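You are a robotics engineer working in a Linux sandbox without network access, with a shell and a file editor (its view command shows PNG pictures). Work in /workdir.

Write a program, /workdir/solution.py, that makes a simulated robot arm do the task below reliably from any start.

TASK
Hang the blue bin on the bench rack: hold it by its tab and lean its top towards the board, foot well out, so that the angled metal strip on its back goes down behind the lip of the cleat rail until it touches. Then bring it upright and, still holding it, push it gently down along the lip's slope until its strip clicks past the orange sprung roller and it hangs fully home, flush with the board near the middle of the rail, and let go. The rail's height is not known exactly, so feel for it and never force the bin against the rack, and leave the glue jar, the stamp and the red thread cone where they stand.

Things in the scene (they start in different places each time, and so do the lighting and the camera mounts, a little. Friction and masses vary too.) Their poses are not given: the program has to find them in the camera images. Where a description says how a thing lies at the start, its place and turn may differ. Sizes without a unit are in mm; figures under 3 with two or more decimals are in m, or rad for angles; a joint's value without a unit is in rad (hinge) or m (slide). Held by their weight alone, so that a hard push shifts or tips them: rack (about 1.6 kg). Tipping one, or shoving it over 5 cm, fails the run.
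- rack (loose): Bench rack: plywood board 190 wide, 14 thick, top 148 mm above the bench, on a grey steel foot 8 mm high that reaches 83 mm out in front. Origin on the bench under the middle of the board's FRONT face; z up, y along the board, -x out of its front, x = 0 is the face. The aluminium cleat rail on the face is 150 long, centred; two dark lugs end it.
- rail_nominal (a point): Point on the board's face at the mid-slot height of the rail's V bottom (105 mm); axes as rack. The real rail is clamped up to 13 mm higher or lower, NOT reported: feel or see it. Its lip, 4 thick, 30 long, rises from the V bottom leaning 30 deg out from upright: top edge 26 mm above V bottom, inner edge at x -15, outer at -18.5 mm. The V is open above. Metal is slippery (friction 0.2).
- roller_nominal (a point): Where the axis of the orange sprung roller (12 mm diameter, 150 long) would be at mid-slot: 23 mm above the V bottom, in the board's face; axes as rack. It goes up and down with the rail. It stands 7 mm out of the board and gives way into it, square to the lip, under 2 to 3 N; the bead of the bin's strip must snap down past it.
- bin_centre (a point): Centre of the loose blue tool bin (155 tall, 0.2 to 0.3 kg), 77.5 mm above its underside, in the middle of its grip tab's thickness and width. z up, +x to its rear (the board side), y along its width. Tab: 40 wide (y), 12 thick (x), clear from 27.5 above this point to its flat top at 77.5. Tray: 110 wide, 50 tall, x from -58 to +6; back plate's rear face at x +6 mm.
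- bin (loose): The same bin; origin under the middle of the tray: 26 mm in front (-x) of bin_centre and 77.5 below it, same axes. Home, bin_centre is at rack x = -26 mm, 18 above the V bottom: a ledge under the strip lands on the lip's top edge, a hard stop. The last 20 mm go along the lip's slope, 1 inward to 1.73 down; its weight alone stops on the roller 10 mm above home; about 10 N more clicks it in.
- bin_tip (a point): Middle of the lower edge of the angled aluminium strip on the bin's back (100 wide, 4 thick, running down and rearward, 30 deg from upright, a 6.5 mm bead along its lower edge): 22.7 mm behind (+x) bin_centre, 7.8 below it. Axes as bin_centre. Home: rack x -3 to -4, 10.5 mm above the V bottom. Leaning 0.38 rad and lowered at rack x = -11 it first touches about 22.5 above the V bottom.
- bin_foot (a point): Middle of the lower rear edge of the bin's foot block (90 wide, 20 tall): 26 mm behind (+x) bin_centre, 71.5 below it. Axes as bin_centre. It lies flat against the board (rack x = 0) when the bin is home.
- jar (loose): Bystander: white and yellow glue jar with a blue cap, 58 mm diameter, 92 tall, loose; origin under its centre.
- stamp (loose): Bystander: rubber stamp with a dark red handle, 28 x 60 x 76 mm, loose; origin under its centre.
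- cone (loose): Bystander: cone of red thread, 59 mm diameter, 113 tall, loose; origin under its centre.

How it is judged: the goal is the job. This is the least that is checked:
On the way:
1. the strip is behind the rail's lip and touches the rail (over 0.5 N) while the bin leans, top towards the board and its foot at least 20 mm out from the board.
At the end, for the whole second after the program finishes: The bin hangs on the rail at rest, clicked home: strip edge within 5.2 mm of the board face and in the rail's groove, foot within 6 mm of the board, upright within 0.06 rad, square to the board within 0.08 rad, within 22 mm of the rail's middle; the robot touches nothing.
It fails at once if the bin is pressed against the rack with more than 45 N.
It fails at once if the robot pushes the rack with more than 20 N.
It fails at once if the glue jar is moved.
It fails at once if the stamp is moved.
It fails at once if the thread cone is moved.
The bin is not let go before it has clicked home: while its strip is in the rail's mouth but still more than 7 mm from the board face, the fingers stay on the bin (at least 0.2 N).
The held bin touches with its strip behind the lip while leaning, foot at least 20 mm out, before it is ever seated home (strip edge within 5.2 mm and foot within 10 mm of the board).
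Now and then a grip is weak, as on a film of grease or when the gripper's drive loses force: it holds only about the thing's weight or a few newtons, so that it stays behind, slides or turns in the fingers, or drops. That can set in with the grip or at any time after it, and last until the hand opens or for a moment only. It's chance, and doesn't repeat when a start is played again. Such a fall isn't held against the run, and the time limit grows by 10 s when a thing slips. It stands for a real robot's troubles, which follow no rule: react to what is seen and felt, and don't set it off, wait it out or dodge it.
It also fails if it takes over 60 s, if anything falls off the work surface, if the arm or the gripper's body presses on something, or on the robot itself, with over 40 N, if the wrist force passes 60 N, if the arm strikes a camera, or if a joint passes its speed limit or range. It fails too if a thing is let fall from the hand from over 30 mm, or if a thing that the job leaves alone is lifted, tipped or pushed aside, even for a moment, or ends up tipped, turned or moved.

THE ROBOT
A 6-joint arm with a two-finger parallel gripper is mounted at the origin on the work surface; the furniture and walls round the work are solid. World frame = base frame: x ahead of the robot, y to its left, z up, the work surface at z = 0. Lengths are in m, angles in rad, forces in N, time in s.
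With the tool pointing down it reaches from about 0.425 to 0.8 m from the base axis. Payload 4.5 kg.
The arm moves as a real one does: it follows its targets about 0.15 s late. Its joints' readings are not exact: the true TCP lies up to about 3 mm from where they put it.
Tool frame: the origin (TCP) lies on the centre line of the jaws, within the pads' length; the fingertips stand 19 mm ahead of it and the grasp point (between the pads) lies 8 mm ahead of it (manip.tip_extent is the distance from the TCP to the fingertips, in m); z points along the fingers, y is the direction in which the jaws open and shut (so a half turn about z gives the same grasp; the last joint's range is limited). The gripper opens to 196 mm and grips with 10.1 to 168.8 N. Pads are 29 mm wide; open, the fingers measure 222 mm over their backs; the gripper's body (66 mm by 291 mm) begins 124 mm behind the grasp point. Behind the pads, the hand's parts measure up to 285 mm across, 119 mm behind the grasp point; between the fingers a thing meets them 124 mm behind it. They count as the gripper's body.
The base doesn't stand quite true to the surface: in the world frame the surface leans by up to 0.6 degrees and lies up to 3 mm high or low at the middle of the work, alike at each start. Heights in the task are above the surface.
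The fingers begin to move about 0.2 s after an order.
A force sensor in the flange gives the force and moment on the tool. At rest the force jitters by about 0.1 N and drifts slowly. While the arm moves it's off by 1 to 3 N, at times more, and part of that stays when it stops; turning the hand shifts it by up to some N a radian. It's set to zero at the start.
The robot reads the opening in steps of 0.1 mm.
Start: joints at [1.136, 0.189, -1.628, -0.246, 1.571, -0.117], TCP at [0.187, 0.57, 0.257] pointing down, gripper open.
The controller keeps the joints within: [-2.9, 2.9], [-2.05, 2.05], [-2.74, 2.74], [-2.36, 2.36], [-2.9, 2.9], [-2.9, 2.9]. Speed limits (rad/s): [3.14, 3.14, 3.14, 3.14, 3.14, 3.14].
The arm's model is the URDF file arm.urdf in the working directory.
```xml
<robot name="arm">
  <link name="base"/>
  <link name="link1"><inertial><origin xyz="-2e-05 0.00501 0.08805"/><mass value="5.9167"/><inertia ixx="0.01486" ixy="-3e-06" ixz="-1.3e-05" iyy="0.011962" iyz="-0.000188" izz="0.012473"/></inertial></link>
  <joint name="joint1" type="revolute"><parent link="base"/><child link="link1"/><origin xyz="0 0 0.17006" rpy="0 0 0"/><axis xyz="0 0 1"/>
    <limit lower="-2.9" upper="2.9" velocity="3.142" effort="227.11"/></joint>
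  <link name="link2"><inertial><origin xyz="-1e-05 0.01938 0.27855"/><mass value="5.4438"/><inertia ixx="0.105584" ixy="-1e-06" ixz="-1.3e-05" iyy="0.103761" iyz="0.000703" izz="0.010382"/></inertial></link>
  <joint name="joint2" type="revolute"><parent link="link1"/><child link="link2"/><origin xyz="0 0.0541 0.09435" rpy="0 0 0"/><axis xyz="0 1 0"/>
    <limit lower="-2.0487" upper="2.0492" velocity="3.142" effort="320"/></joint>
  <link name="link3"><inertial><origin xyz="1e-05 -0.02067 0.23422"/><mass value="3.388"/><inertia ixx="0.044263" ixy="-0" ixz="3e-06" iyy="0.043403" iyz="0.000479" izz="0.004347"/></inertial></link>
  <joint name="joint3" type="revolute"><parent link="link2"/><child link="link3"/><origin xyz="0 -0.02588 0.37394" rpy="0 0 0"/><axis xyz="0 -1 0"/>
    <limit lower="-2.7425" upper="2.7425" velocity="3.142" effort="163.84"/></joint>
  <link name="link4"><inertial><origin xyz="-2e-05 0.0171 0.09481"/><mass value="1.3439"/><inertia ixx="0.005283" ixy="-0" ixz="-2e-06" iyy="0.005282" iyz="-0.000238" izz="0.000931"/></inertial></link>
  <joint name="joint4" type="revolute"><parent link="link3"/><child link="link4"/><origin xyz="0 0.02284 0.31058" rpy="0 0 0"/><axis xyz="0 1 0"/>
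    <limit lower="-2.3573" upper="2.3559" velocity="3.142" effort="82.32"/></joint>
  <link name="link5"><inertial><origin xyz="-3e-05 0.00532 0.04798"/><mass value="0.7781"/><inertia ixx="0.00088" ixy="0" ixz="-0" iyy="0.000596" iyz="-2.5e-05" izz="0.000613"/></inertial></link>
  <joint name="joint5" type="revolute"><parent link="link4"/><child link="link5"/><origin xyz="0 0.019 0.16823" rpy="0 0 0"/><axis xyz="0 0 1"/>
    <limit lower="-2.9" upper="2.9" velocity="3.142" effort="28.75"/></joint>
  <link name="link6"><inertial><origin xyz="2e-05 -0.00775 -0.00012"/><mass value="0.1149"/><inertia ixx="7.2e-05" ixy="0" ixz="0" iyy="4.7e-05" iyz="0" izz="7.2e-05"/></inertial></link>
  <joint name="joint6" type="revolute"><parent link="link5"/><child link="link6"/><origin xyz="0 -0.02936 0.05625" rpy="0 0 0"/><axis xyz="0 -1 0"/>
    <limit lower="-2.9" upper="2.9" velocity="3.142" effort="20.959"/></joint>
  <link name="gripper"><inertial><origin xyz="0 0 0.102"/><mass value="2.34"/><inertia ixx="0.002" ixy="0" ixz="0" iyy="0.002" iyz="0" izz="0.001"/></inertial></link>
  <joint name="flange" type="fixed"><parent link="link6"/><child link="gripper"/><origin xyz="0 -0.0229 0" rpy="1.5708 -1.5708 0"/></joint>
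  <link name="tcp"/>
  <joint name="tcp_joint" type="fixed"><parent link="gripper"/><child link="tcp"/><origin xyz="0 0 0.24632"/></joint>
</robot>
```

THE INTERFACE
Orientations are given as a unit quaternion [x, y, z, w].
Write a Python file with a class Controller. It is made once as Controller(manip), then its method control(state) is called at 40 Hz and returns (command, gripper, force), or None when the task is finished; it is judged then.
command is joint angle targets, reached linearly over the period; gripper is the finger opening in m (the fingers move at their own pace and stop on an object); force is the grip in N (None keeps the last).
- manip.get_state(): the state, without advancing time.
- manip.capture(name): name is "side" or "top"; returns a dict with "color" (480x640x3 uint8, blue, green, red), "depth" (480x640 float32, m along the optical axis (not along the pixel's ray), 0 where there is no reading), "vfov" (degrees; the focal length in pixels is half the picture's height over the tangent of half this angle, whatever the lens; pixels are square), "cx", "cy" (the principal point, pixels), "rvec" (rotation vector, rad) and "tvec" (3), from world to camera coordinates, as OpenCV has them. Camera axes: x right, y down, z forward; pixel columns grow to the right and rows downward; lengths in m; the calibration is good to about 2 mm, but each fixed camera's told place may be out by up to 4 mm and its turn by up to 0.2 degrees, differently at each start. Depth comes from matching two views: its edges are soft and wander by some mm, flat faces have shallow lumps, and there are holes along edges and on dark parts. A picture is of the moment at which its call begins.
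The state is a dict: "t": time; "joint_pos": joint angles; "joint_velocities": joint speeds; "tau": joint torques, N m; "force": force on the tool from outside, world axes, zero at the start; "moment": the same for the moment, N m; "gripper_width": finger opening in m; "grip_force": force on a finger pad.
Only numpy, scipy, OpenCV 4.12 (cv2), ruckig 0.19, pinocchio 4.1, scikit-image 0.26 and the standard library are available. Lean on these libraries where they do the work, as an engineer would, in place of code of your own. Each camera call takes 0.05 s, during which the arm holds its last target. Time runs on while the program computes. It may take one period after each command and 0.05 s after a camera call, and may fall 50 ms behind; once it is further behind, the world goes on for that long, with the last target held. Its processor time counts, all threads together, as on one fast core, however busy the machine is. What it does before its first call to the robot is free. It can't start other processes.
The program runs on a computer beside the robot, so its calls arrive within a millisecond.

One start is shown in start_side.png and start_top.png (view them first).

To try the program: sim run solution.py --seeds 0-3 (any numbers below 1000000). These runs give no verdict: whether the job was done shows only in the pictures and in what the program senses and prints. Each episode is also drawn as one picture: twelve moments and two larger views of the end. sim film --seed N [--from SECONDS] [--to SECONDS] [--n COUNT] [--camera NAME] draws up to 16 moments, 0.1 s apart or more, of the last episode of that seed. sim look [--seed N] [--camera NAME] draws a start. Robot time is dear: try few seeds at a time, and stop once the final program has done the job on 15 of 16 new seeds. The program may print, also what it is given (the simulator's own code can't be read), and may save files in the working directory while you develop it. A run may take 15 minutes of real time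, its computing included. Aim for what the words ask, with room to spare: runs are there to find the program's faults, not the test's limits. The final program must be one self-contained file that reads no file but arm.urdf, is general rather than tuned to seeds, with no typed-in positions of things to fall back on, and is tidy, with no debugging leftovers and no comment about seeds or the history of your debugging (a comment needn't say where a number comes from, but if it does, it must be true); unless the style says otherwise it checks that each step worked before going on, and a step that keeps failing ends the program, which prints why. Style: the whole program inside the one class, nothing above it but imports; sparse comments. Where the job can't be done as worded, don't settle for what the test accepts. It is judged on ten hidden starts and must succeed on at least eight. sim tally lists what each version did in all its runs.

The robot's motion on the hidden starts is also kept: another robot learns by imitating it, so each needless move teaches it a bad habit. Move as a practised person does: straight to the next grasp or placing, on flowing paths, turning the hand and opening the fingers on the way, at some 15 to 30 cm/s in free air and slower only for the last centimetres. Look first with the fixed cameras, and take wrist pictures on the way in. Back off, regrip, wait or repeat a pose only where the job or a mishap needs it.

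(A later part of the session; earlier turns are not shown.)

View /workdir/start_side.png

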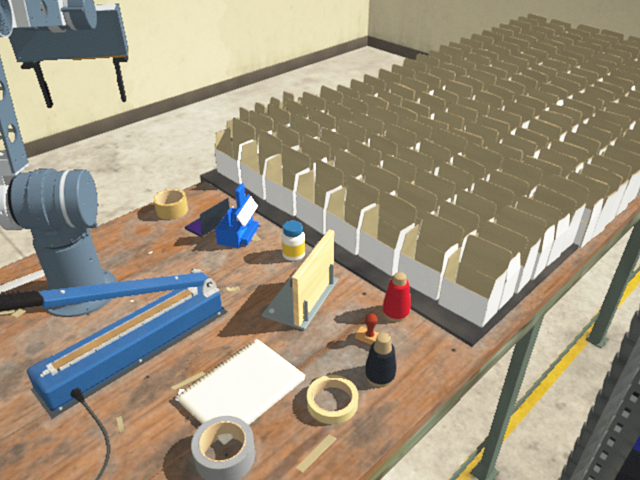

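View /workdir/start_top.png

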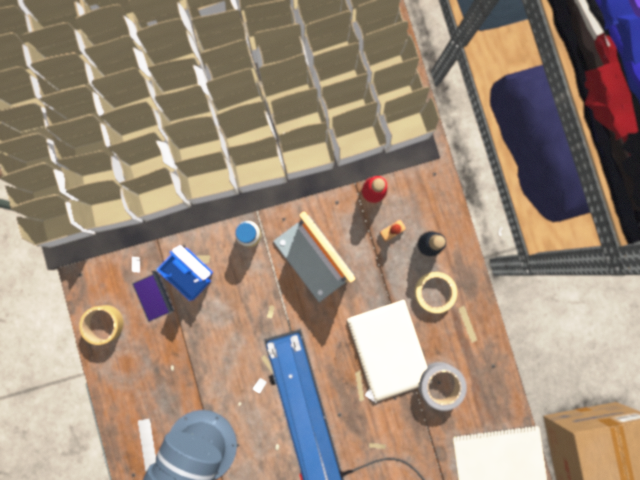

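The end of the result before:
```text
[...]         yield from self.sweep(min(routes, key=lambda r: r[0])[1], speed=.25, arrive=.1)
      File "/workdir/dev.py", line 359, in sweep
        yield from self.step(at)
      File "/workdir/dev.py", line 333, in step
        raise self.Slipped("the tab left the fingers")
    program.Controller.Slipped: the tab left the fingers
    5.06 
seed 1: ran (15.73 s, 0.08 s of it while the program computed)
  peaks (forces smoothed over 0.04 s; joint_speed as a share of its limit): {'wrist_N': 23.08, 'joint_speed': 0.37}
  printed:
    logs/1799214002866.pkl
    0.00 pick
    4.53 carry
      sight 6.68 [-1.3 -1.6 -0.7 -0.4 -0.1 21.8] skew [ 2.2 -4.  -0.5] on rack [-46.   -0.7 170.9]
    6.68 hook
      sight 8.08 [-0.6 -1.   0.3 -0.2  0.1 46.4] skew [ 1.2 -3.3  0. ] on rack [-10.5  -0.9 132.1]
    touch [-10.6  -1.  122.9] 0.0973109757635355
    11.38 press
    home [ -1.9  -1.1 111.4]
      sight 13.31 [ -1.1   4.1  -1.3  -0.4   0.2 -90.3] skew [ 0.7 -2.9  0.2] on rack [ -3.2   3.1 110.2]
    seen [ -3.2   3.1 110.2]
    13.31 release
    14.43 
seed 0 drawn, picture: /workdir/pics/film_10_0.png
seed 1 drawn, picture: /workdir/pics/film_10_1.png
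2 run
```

View /workdir/pics/film_10_1.png

```bash
cd /workdir; sed -i "s|s.name='logs/%d.pkl'%(time.time()\*1000)|s.name='logs/%s.pkl'%os.urandom(3).hex()|" devtail.txt; cat > lg.py <<'E'
import pickle,sys,numpy as np
np.set_printoptions(precision=1,suppress=True,linewidth=200,floatmode='fixed',sign=' ')
L=pickle.load(open('logs/%s.pkl'%sys.argv[1],'rb'))[0]
a,b,k=float(sys.argv[2]),float(sys.argv[3]),int(sys.argv[4])
for r in [r for r in L if a<=r[0]<=b][::k]:
    print('%.2f %-12s'%(r[0],r[1][:12]),r[2]*1000,r[3]*1000,'F',r[4],'M',r[5]*10,'w%.1f g%.0f l%.2f'%(r[6]*1000,r[7],r[8][4]))
E
python3 lg.py 1799214002866 3.3 15 3
```

View /workdir/pics/film_10_0.png

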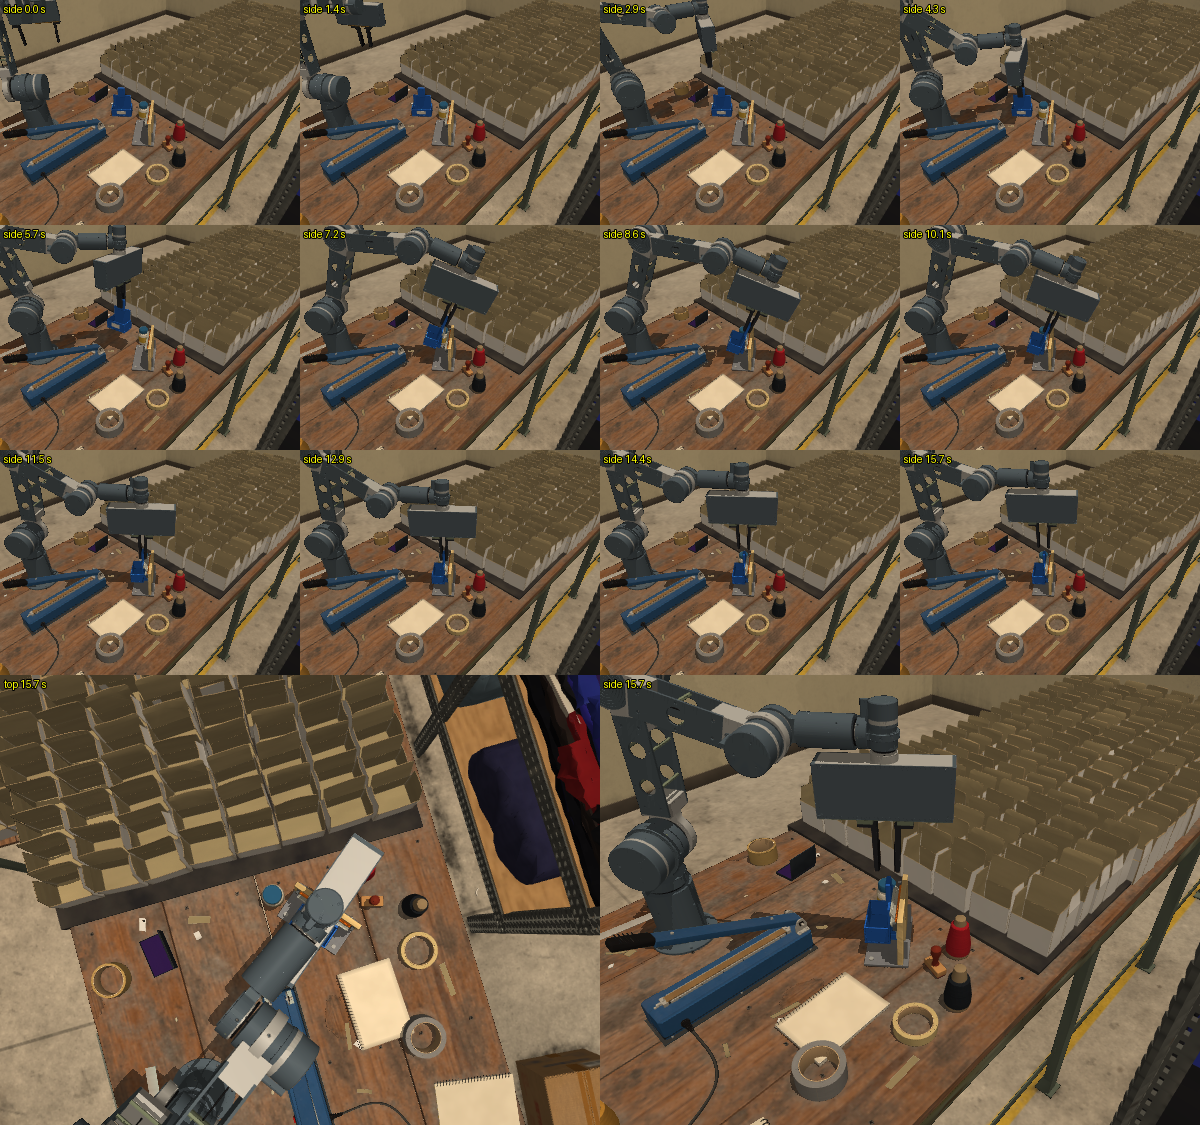

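```text
3.31 pick/sweep   [-182.0  215.3  163.4] [-202.3  245.2  172.8] F [-7.9 -2.7  0.2] M [-1.1 -0.1 -0.6] w46.0 g0 l-0.00
3.38 pick/sweep   [-177.0  208.2  157.3] [-191.9  230.6  169.7] F [-6.4 -4.7  0.6] M [-1.7 -0.8 -0.7] w46.0 g0 l-0.00
3.46 pick/sweep   [-175.3  205.9  149.5] [-183.8  218.9  165.0] F [-6.4 -4.4  1.4] M [-2.2 -1.0 -0.7] w46.0 g0 l-0.00
3.53 pick/sweep   [-175.2  205.7  138.7] [-178.5  211.3  159.0] F [-7.4 -4.4  0.3] M [-2.2 -0.9 -0.6] w46.0 g0 l-0.00
3.61 pick/sweep   [-175.2  205.7  124.2] [-175.8  207.6  151.3] F [-7.2 -3.1  0.6] M [-1.3 -0.2 -0.6] w46.0 g0 l0.00
3.68 pick/sweep   [-175.2  205.7  108.2] [-174.7  206.3  140.7] F [-7.6 -2.5  0.6] M [-0.6  0.1 -0.6] w46.0 g0 l0.00
3.76 pick/sweep   [-175.2  205.7   95.0] [-174.2  205.9  127.1] F [-7.8 -1.8 -0.2] M [-0.2  0.2 -0.7] w46.0 g0 l0.00
3.83 pick/sweep   [-175.2  205.7   85.1] [-174.3  205.6  112.3] F [-7.8 -2.6 -0.7] M [-0.2  0.1 -0.8] w46.0 g0 l0.00
3.91 pick/sweep   [-175.2  205.7   77.8] [-174.7  205.5   99.1] F [-8.2 -2.7 -1.0] M [-0.2  0.2 -0.7] w46.0 g0 l0.00
3.98 pick/sweep   [-175.2  205.7   73.3] [-174.9  205.4   88.6] F [-8.3 -2.5 -1.0] M [-0.2  0.3 -0.8] w46.0 g0 l0.00
4.06 pick/sweep   [-175.2  205.7   71.9] [-174.9  205.3   80.9] F [-7.5 -2.0 -1.2] M [-0.1  0.2 -0.8] w46.0 g0 l0.00
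4.13 pick         [-175.2  205.7   71.8] [-175.1  205.3   76.0] F [-7.3 -2.6 -0.9] M [-0.2  0.4 -0.8] w46.0 g0 l0.00
4.21 pick         [-175.2  205.7   71.8] [-175.0  205.3   73.7] F [-7.3 -2.7 -0.8] M [-0.3  0.3 -0.7] w46.0 g0 l0.00
4.28 pick         [-175.2  205.7   71.8] [-174.8  205.4   72.8] F [-8.0 -2.4 -0.2] M [-0.1  0.1 -0.9] w46.0 g0 l0.00
4.36 pick         [-175.2  205.7   71.8] [-174.7  205.4   72.5] F [-8.2 -2.3 -0.1] M [-0.2  0.2 -0.8] w44.4 g0 l0.00
4.43 pick         [-175.2  205.7   71.8] [-174.8  205.4   72.3] F [-8.1 -2.7 -0.1] M [-0.2  0.3 -0.8] w32.2 g0 l0.00
4.51 pick         [-175.2  205.7   71.8] [-174.8  205.4   72.1] F [-7.8 -2.9 -0.2] M [-0.1  0.3 -0.8] w16.6 g0 l0.00
4.58 carry/sweep  [-175.2  205.7   72.2] [-174.8  205.5   72.1] F [-8.5 -3.2  1.9] M [-2.0  1.9 -0.7] w11.7 g80 l0.00
4.66 carry/sweep  [-175.2  205.7   74.6] [-174.9  205.5   72.1] F [-8.0 -3.6  1.7] M [-2.9  0.8 -0.7] w11.7 g80 l0.00
4.73 carry/sweep  [-175.2  205.7   80.3] [-175.2  205.4   72.1] F [-7.1 -2.2 -1.6] M [ 0.8 -1.9 -0.6] w11.7 g80 l0.00
4.81 carry/sweep  [-175.2  205.7   90.0] [-176.5  205.1   73.5] F [-7.9 -2.2 -4.1] M [ 0.0  0.8 -0.7] w11.7 g80 l0.00
4.88 carry/sweep  [-175.2  205.7  103.6] [-176.6  205.1   78.9] F [-7.4 -2.6 -4.1] M [ 0.1  0.2 -0.7] w11.7 g80 l0.00
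4.96 carry/sweep  [-175.2  205.7  120.7] [-176.4  205.3   88.1] F [-7.7 -3.3 -4.7] M [ 0.2  0.1 -0.8] w11.7 g80 l0.00
5.03 carry/sweep  [-175.2  205.7  138.9] [-176.2  205.3  100.9] F [-7.8 -2.9 -3.5] M [ 0.2  0.3 -0.9] w11.7 g80 l0.00
5.11 carry/sweep  [-175.1  205.4  154.8] [-175.9  205.4  116.8] F [-7.8 -2.3 -2.9] M [ 0.2  0.2 -0.7] w11.7 g80 l0.00
5.18 carry/sweep  [-173.7  202.7  167.0] [-175.3  205.6  134.1] F [-7.6 -2.4 -1.2] M [ 0.2  0.2 -0.7] w11.7 g80 l0.00
5.26 carry/sweep  [-170.0  195.0  175.8] [-174.9  205.5  149.9] F [-8.4 -0.8 -2.3] M [ 1.8  0.8 -0.5] w11.7 g80 l0.02
5.33 carry/sweep  [-164.3  183.4  181.3] [-173.5  202.8  162.7] F [-8.9 -1.4 -1.2] M [ 2.4  1.3 -0.6] w11.7 g80 l0.03
5.41 carry/sweep  [-157.8  169.9  184.0] [-170.1  195.8  172.1] F [-9.1 -1.6 -1.7] M [ 2.3  1.2 -0.7] w11.7 g80 l0.05
5.48 carry/sweep  [-151.0  156.0  184.9] [-165.1  185.4  178.4] F [-9.9 -0.7 -1.2] M [ 1.7  1.7 -0.7] w11.7 g80 l0.08
5.56 carry/sweep  [-144.3  142.2  185.0] [-158.9  172.9  182.4] F [-8.4 -0.3 -0.3] M [ 2.0  0.4 -1.0] w11.7 g80 l0.10
5.63 carry/sweep  [-137.5  128.4  185.0] [-152.4  159.5  184.1] F [-9.2  0.4 -1.2] M [ 2.5 -0.1 -1.0] w11.7 g80 l0.12
5.71 carry/sweep  [-130.8  114.5  185.0] [-145.8  145.9  184.7] F [-9.7 -0.2 -3.3] M [ 3.2 -0.7 -0.9] w11.7 g80 l0.14
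5.78 carry/sweep  [-124.0  100.7  185.0] [-139.1  132.1  184.9] F [-9.6  0.8 -2.3] M [ 3.6 -1.5 -1.3] w11.7 g80 l0.16
5.86 carry/sweep  [-117.3   86.8  185.0] [-132.4  118.3  185.0] F [-9.6  1.2 -1.6] M [ 4.1 -2.4 -1.4] w11.7 g80 l0.18
5.93 carry/sweep  [-110.5   73.0  185.0] [-125.6  104.5  185.0] F [-9.7  2.0 -1.9] M [ 4.2 -3.2 -1.4] w11.7 g80 l0.20
6.01 carry/sweep  [-103.8   59.1  185.0] [-118.8   90.7  185.0] F [-9.9  2.9 -1.5] M [ 5.0 -4.4 -1.4] w11.7 g80 l0.22
6.08 carry/sweep  [-96.8  45.3 184.9] [-111.9   76.4  185.1] F [-8.6  3.0 -0.9] M [ 3.8 -5.3 -1.5] w11.7 g80 l0.24
6.16 carry/sweep  [-88.4  31.6 184.2] [-105.0   62.5  185.1] F [-9.6  4.1 -2.0] M [ 4.0 -6.0 -1.7] w11.7 g80 l0.27
6.23 carry/sweep  [-77.6  18.4 182.3] [-97.7  48.7 185.0] F [-10.8   4.8  -1.0] M [ 3.4 -6.5 -1.8] w11.7 g80 l0.30
6.31 carry/sweep  [-65.4   8.1 179.2] [-89.0  35.1 184.4] F [-9.7  4.0 -1.2] M [ 2.4 -7.0 -1.8] w11.7 g80 l0.33
6.38 carry/sweep  [-54.4   2.6 175.6] [-78.5  22.3 183.0] F [-9.5  3.3 -0.3] M [ 0.2 -9.0 -1.3] w11.7 g80 l0.36
6.46 carry/sweep  [-46.3   0.6 172.6] [-67.2  12.0 180.3] F [-7.0  2.5 -1.6] M [ -1.2 -11.8  -0.9] w11.7 g80 l0.38
6.53 carry/sweep  [-41.7   0.1 170.7] [-56.9   5.5 176.8] F [-6.3  3.4 -1.5] M [ -1.6 -13.9  -0.9] w11.7 g80 l0.39
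6.61 carry/sweep  [-40.1   0.0 170.1] [-49.1   2.2 173.5] F [-5.8  3.5 -2.1] M [ -1.2 -15.3  -1.1] w11.7 g80 l0.39
6.68 hook/sweep   [-41.5  -1.6 169.8] [-45.7  -0.8 171.0] F [-6.1  3.5 -1.9] M [ -0.5 -15.5  -1.4] w11.7 g80 l0.39
6.81 hook/sweep   [-40.2  -1.6 169.6] [-42.5  -1.1 169.8] F [-7.0  5.5 -1.2] M [  0.1 -13.9  -1.6] w11.7 g80 l0.39
6.88 hook/sweep   [-35.9  -1.4 168.9] [-41.7  -1.2 169.9] F [-8.2  5.5 -1.0] M [  0.2 -12.6  -1.6] w11.7 g80 l0.39
6.96 hook/sweep   [-30.1  -1.0 168.0] [-39.7  -1.3 169.9] F [-8.9  4.7 -0.3] M [ -0.5 -11.8  -1.2] w11.7 g80 l0.39
7.03 hook/sweep   [-24.2  -0.7 166.9] [-35.7  -1.2 169.3] F [-8.0  4.6 -1.3] M [  0.1 -12.4  -1.5] w11.7 g80 l0.39
7.11 hook/sweep   [-18.3  -0.4 165.7] [-30.6  -1.1 168.4] F [-8.8  5.0 -0.6] M [  0.2 -13.0  -1.6] w11.7 g80 l0.39
7.18 hook/sweep   [-13.0  -0.2 164.2] [-24.9  -0.9 167.2] F [-8.4  4.5 -1.5] M [  0.4 -13.2  -1.6] w11.7 g80 l0.39
7.26 hook/sweep   [-10.2  -0.0 162.2] [-19.3  -0.5 165.8] F [-7.2  4.6 -1.0] M [  0.7 -13.6  -1.5] w11.7 g80 l0.39
7.33 hook/sweep   [ -9.8  -0.0 158.3] [-14.3  -0.3 164.2] F [-6.8  4.9 -0.4] M [  0.8 -14.4  -1.6] w11.7 g80 l0.39
7.41 hook/sweep   [ -9.8   0.0 152.5] [-12.0  -0.0 161.8] F [-7.4  4.6 -0.4] M [  0.9 -13.6  -1.7] w11.7 g80 l0.39
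7.48 hook/sweep   [ -9.8   0.0 146.6] [-10.2   0.0 158.5] F [-7.2  5.1  0.8] M [  0.8 -13.5  -1.6] w11.7 g80 l0.39
7.56 hook/sweep   [ -9.8   0.0 141.5] [ -9.6   0.0 153.6] F [-6.9  4.5 -0.3] M [  0.7 -13.3  -1.5] w11.7 g80 l0.39
7.63 hook/sweep   [ -9.8   0.0 137.5] [ -9.7  -0.0 147.8] F [-6.6  5.0 -1.0] M [  0.7 -13.5  -1.3] w11.7 g80 l0.39
7.71 hook/sweep   [ -9.8   0.0 134.6] [ -9.9  -0.0 142.6] F [-7.2  5.2 -0.9] M [  0.7 -13.6  -1.6] w11.7 g80 l0.39
7.78 hook/sweep   [ -9.8   0.0 132.5] [ -9.9  -0.0 138.5] F [-7.1  4.3 -0.8] M [  0.8 -13.4  -1.5] w11.7 g80 l0.39
7.86 hook/sweep   [ -9.8   0.0 131.4] [ -9.9  -0.0 135.4] F [-7.1  4.6 -1.3] M [  0.7 -13.5  -1.4] w11.7 g80 l0.39
7.93 hook/wait    [ -9.8   0.0 131.3] [ -9.8   0.0 133.2] F [-7.0  4.5 -1.0] M [  0.6 -13.6  -1.3] w11.7 g80 l0.39
8.01 hook/wait    [ -9.8   0.0 131.3] [ -9.8  -0.0 132.0] F [-6.9  5.0 -0.8] M [  0.8 -13.4  -1.4] w11.7 g80 l0.39
8.08 hook/feel    [-10.3  -1.0 131.6] [-10.3  -1.0 132.1] F [-7.1  4.9 -0.3] M [  0.6 -13.2  -1.6] w11.7 g80 l0.39
8.21 hook/feel    [-10.3  -1.0 131.0] [-10.2  -1.0 132.0] F [-7.3  5.1 -0.3] M [  0.7 -13.2  -1.5] w11.7 g80 l0.39
8.28 hook/feel    [-10.3  -1.0 130.4] [-10.1  -1.0 131.7] F [-7.4  4.8  0.0] M [  0.7 -13.1  -1.5] w11.7 g80 l0.39
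8.36 hook/feel    [-10.3  -1.0 129.8] [-10.2  -1.0 131.2] F [-7.0  4.4 -0.4] M [  0.6 -13.2  -1.5] w11.7 g80 l0.39
8.43 hook/feel    [-10.3  -1.0 129.2] [-10.2  -1.0 130.5] F [-7.5  5.0 -0.9] M [  0.7 -13.3  -1.5] w11.7 g80 l0.39
8.51 hook/feel    [-10.3  -1.0 128.6] [-10.3  -1.0 129.9] F [-7.4  4.7 -0.4] M [  0.7 -13.4  -1.6] w11.7 g80 l0.39
8.58 hook/feel    [-10.3  -1.0 128.0] [-10.3  -0.9 129.3] F [-7.6  4.8 -0.7] M [  0.8 -13.2  -1.6] w11.7 g80 l0.39
8.66 hook/feel    [-10.3  -1.0 127.4] [-10.3  -1.0 128.7] F [-7.7  4.6 -0.7] M [  0.7 -13.2  -1.6] w11.7 g80 l0.39
8.73 hook/feel    [-10.3  -1.0 126.8] [-10.3  -1.0 128.1] F [-7.3  4.9 -0.9] M [  0.7 -13.2  -1.6] w11.7 g80 l0.39
8.81 hook/feel    [-10.3  -1.0 126.2] [-10.3  -1.0 127.5] F [-7.6  5.2 -0.5] M [  0.6 -13.2  -1.5] w11.7 g80 l0.39
8.88 hook/feel    [-10.3  -1.0 125.6] [-10.3  -0.9 126.9] F [-7.6  4.6 -0.3] M [  0.7 -13.2  -1.6] w11.7 g80 l0.39
8.96 hook/feel    [-10.3  -1.0 125.0] [-10.3  -1.0 126.3] F [-8.0  4.7 -0.9] M [  0.8 -13.2  -1.6] w11.7 g80 l0.39
9.03 hook/feel    [-10.3  -1.0 124.4] [-10.3  -0.9 125.7] F [-7.1  4.8 -1.0] M [  0.9 -13.4  -1.6] w11.7 g80 l0.39
9.11 hook/feel    [-10.3  -1.0 123.8] [-10.3  -1.0 125.1] F [-7.1  4.3 -0.5] M [  0.7 -12.7  -1.5] w11.7 g80 l0.39
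9.18 hook/feel    [-10.3  -1.0 123.5] [-10.5  -1.1 124.5] F [-8.9  4.8  1.1] M [ 0.3 -5.5 -2.4] w11.7 g80 l0.39
9.26 hook/feel    [-10.5  -1.0 123.4] [-10.7  -1.0 123.9] F [-10.2   4.9   1.7] M [-0.1 -3.0 -3.3] w11.7 g80 l0.39
9.33 hook/feel    [-10.6  -1.0 123.3] [-10.5  -1.0 123.7] F [-10.4   5.0   3.4] M [-0.1 -0.4 -3.2] w11.7 g80 l0.39
9.41 hook/feel    [-10.8  -1.0 123.3] [-10.5  -1.0 123.5] F [-9.9  5.0  3.3] M [ 0.4 -2.4 -3.4] w11.7 g80 l0.39
9.48 hook/feel    [-10.8  -1.0 123.2] [-10.5  -1.0 123.2] F [-8.9  4.7  3.7] M [ 0.0 -3.9 -3.4] w11.7 g80 l0.39
9.56 hook/feel    [-10.9  -1.0 123.3] [-10.5  -1.0 123.1] F [-8.2  4.8  4.5] M [ 0.3 -5.4 -3.5] w11.7 g80 l0.39
9.63 hook/feel    [-10.9  -1.0 123.3] [-10.5  -1.1 123.0] F [-7.7  5.0  4.5] M [ 0.3 -6.7 -3.8] w11.7 g80 l0.39
9.71 hook/feel    [-10.9  -1.0 123.4] [-10.5  -1.0 122.9] F [-7.2  4.9  5.0] M [ 0.4 -8.1 -3.7] w11.7 g80 l0.39
9.78 hook/feel    [-10.9  -1.0 123.4] [-10.6  -1.0 122.9] F [-7.0  4.7  3.2] M [  1.3 -10.9  -2.8] w11.7 g80 l0.39
9.86 hook/feel    [-10.9  -1.0 123.4] [-10.6  -1.0 123.0] F [-6.6  4.8  1.7] M [  1.3 -14.2  -3.5] w11.7 g80 l0.39
9.93 hook/feel    [-10.8  -1.0 123.3] [-10.7  -1.0 123.0] F [-5.7  5.0  2.1] M [  1.2 -15.9  -3.5] w11.7 g80 l0.38
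10.01 hook/feel    [-10.7  -1.0 123.2] [-10.8  -1.0 123.0] F [-5.1  4.7  1.2] M [  1.3 -17.7  -3.2] w11.7 g80 l0.37
10.08 hook/feel    [-10.6  -1.0 123.1] [-10.7  -1.0 123.1] F [-4.5  4.8  1.9] M [  0.9 -16.5  -3.1] w11.7 g80 l0.36
10.16 hook/feel    [-10.4  -1.0 123.1] [-10.6  -1.0 123.1] F [-5.2  4.1  2.9] M [ -0.1 -13.4  -2.7] w11.7 g80 l0.34
10.23 hook/feel    [-10.3  -1.0 123.1] [-10.5  -0.9 123.1] F [-6.0  4.1  2.8] M [ -0.2 -11.7  -2.7] w11.7 g80 l0.32
10.31 hook/feel    [-10.2  -1.0 123.1] [-10.4  -0.9 123.1] F [-5.9  4.5  2.3] M [ -0.4 -11.3  -2.4] w11.7 g80 l0.29
10.38 hook/feel    [-10.1  -1.0 123.0] [-10.4  -0.9 123.0] F [-6.3  4.3  2.4] M [ -0.2 -10.9  -2.5] w11.7 g80 l0.27
10.46 hook/feel    [-10.0  -1.0 123.0] [-10.2  -0.9 123.0] F [-6.4  4.9  2.3] M [-0.0 -9.9 -2.4] w11.7 g80 l0.24
10.53 hook/feel    [ -9.9  -1.0 122.9] [-10.1  -0.9 123.0] F [-7.2  4.4  1.2] M [ 0.2 -9.5 -2.5] w11.7 g80 l0.21
10.61 hook/feel    [ -9.8  -1.0 122.8] [-10.0  -0.9 123.0] F [-6.1  4.7  1.3] M [ 0.4 -8.3 -2.2] w11.7 g80 l0.18
10.68 hook/feel    [ -9.7  -1.0 122.8] [ -9.8  -0.9 122.9] F [-7.0  3.8  1.7] M [ 0.4 -8.4 -1.7] w11.7 g80 l0.15
10.76 hook/feel    [ -9.6  -1.0 122.7] [ -9.7  -0.9 122.9] F [-7.4  4.3  1.0] M [ 0.6 -7.4 -2.2] w11.7 g80 l0.12
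10.83 hook/feel    [ -9.5  -1.0 122.6] [ -9.6  -0.9 122.8] F [-7.7  5.0  1.4] M [ 0.6 -7.4 -2.2] w11.7 g80 l0.10
10.91 hook/feel    [ -9.4  -1.0 122.5] [ -9.5  -0.8 122.8] F [-7.6  4.5  1.2] M [ 0.7 -6.9 -2.4] w11.7 g80 l0.07
10.98 hook/feel    [ -9.3  -1.0 122.5] [ -9.4  -0.8 122.7] F [-7.4  4.6  1.7] M [ 0.9 -6.6 -2.3] w11.7 g80 l0.05
11.06 hook/feel    [ -9.3  -1.0 122.4] [ -9.3  -0.8 122.7] F [-7.8  4.6  1.4] M [ 0.8 -6.3 -2.4] w11.7 g80 l0.03
11.13 hook/feel    [ -9.2  -1.0 122.3] [ -9.2  -0.8 122.8] F [-7.4  4.4  0.9] M [ 1.1 -6.3 -2.3] w11.7 g80 l0.02
11.21 hook/feel    [ -9.2  -1.0 122.3] [ -9.2  -0.8 122.7] F [-7.3  4.0  1.5] M [ 1.2 -6.3 -2.4] w11.7 g80 l0.01
11.28 hook/feel    [ -9.2  -1.0 122.2] [ -9.1  -0.8 122.7] F [-6.9  4.1  1.3] M [ 1.1 -6.2 -2.4] w11.7 g80 l0.00
11.36 hook/feel    [ -9.2  -1.0 122.1] [ -9.1  -0.8 122.7] F [-6.9  5.0  1.4] M [ 1.2 -6.4 -2.6] w11.7 g80 l0.00
11.43 press/feel   [ -8.9  -1.0 121.6] [ -9.0  -0.7 122.6] F [-7.7  4.3  2.2] M [ 1.5 -5.4 -2.6] w11.7 g80 l0.00
11.51 press/feel   [ -8.6  -1.0 121.1] [ -8.9  -0.8 122.4] F [-6.9  4.8  2.6] M [ 2.4 -5.2 -2.5] w11.7 g80 l0.00
11.58 press/feel   [ -8.3  -1.0 120.5] [ -8.7  -0.7 122.2] F [-7.3  5.3  2.1] M [ 2.9 -3.9 -2.5] w11.7 g80 l0.00
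11.66 press/feel   [ -8.0  -1.0 120.0] [ -8.5  -0.8 122.0] F [-8.1  4.9  1.9] M [ 3.1 -1.9 -2.3] w11.7 g80 l0.00
11.73 press/feel   [ -7.7  -1.0 119.5] [ -8.2  -0.8 121.4] F [-7.8  5.0  1.2] M [ 3.1 -2.8 -2.8] w11.7 g80 l0.00
11.81 press/feel   [ -7.4  -1.0 119.0] [ -7.9  -0.9 120.8] F [-8.2  4.7  1.5] M [ 3.1 -3.5 -3.6] w11.7 g80 l0.00
11.88 press/feel   [ -7.1  -1.0 118.5] [ -7.6  -0.9 120.1] F [-7.7  4.8  1.8] M [ 2.8 -4.5 -3.5] w11.7 g80 l0.00
11.96 press/feel   [ -6.8  -1.0 117.9] [ -7.3  -1.0 119.4] F [-7.4  4.9  1.9] M [ 2.9 -4.6 -3.7] w11.7 g80 l0.00
12.03 press/feel   [ -6.5  -1.0 117.4] [ -7.1  -1.0 118.7] F [-6.9  4.8  1.7] M [ 3.0 -5.0 -3.7] w11.7 g80 l0.00
12.11 press/feel   [ -6.2  -1.0 116.9] [ -6.9  -1.1 118.1] F [-7.2  4.7  1.2] M [ 3.0 -5.4 -3.8] w11.7 g80 l0.00
12.18 press/feel   [ -5.9  -1.0 116.4] [ -6.6  -1.0 117.5] F [-7.0  4.9  1.1] M [ 2.8 -6.3 -3.4] w11.7 g80 l0.00
12.26 press/feel   [ -5.6  -1.0 115.9] [ -6.3  -1.1 117.0] F [-7.4  5.1  1.2] M [ 3.1 -6.0 -4.2] w11.7 g80 l0.00
12.33 press/feel   [ -5.3  -1.0 115.3] [ -6.0  -1.1 116.3] F [-6.8  4.8  1.0] M [ 2.8 -5.8 -3.7] w11.7 g80 l0.00
12.41 press/feel   [ -5.0  -1.0 114.8] [ -5.7  -1.1 115.9] F [-7.4  4.7  1.0] M [ 2.5 -5.9 -3.4] w11.7 g80 l0.00
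12.48 press/feel   [ -4.7  -1.0 114.3] [ -5.4  -1.1 115.3] F [-7.6  4.9  1.1] M [ 2.3 -6.0 -3.4] w11.7 g80 l0.00
12.56 press/feel   [ -4.4  -1.0 113.8] [ -5.1  -1.2 114.8] F [-7.2  5.1  0.9] M [ 2.4 -6.2 -3.3] w11.7 g80 l0.00
12.63 press/feel   [ -4.1  -1.0 113.3] [ -4.9  -1.2 114.2] F [-7.7  5.2  1.1] M [ 2.4 -6.2 -3.3] w11.7 g80 l0.00
12.71 press/feel   [ -3.8  -1.0 112.7] [ -4.6  -1.2 113.7] F [-7.4  5.1  0.7] M [ 2.3 -6.3 -3.1] w11.7 g80 l0.00
12.78 press/feel   [ -3.5  -1.0 112.2] [ -4.2  -1.3 113.2] F [-7.8  4.8 -0.0] M [ 2.6 -6.6 -3.1] w11.7 g80 l0.00
12.86 press/feel   [ -3.2  -1.0 111.7] [ -4.0  -1.3 112.7] F [-7.3  4.8 -0.3] M [ 1.9 -6.7 -2.9] w11.7 g80 l0.00
12.93 press/feel   [ -2.9  -1.0 111.2] [ -3.7  -1.2 112.2] F [-7.0  5.1 -0.6] M [ 1.9 -6.9 -2.9] w11.7 g80 l0.00
13.01 press/feel   [ -2.7  -1.0 110.7] [ -3.3  -1.2 111.7] F [-9.2  3.6  3.0] M [ 1.6  1.4 -2.2] w11.7 g80 l0.00
13.08 press/feel   [ -2.6  -1.0 110.1] [ -3.0  -1.1 111.4] F [-14.3   3.5   9.4] M [ 1.4 16.5 -1.5] w11.7 g80 l0.00
13.16 press/feel   [ -2.9  -1.0 109.7] [ -2.5  -1.1 111.4] F [-15.5   3.5  12.4] M [ 3.6 21.7 -1.1] w11.7 g80 l0.00
13.23 press/feel   [ -3.2  -1.0 109.5] [ -2.1  -1.1 111.4] F [-16.1   3.8  14.8] M [ 3.9 23.7 -1.2] w11.7 g80 l0.00
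13.31 release      [ -3.5  -1.0 109.3] [ -1.9  -1.1 111.4] F [-16.6   4.1  17.3] M [ 4.1 25.9 -0.9] w11.7 g80 l0.00
13.43 release      [ -3.5  -1.0 109.3] [ -1.8  -1.1 111.3] F [-17.3   4.0  21.5] M [ 4.3 28.6 -0.8] w11.7 g80 l0.00
13.51 release      [ -3.5  -1.0 109.3] [ -1.7  -1.1 111.3] F [-17.7   4.1  22.4] M [ 4.4 29.4 -0.9] w11.7 g80 l0.00
13.58 release      [ -3.5  -1.0 109.3] [ -1.9  -1.1 111.0] F [-8.7  4.2  1.0] M [ 0.0 -0.5 -1.5] w13.3 g0 l0.00
13.66 release      [ -3.5  -1.0 109.3] [ -3.1  -1.0 109.5] F [-9.1  5.1 -0.2] M [ 0.8  0.6 -1.7] w25.4 g0 l0.00
13.73 release/swee [ -3.5  -1.0 109.9] [ -3.4  -1.0 109.2] F [-9.3  5.2 -0.1] M [ 0.7  0.4 -1.7] w32.2 g0 l0.00
13.81 release/swee [ -3.5  -1.0 113.7] [ -3.6  -1.0 109.1] F [-8.6  5.2  0.1] M [ 0.8 -0.0 -1.7] w33.7 g0 l0.00
13.88 release/swee [ -3.5  -1.0 121.5] [ -4.6  -0.9 108.9] F [-9.1  5.0 -2.1] M [ 0.9  0.4 -1.8] w33.9 g0 l0.00
13.96 release/swee [ -3.5  -1.0 133.2] [ -5.0  -0.9 112.1] F [-9.7  5.1 -1.8] M [ 0.8  0.3 -1.7] w34.0 g0 l0.00
14.03 release/swee [ -3.5  -1.0 147.5] [ -4.6  -0.9 119.8] F [-9.1  4.7 -1.8] M [ 0.8  0.1 -1.7] w34.0 g0 l0.00
14.11 release/swee [ -3.5  -1.0 161.8] [ -4.3  -0.9 130.8] F [-8.3  4.7 -1.2] M [ 0.8  0.2 -1.6] w34.0 g0 l0.00
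14.18 release/swee [ -3.5  -1.0 173.1] [ -3.9  -0.9 144.1] F [-7.2  5.4 -0.1] M [ 0.9  0.1 -1.7] w34.0 g0 l0.00
14.26 release/swee [ -3.5  -1.0 180.5] [ -3.5  -1.0 157.8] F [-9.2  4.3  1.1] M [ 0.9  0.1 -1.7] w34.0 g0 l0.00
14.33 release/swee [ -3.5  -1.0 183.8] [ -3.3  -1.0 169.2] F [-8.9  4.3  1.8] M [ 0.7  0.0 -1.7] w34.0 g0 l0.00
14.41 release/swee [ -3.5  -1.0 184.3] [ -3.2  -1.1 177.2] F [-9.3  5.5  1.5] M [ 0.6  0.2 -1.8] w34.0 g0 l0.00
```

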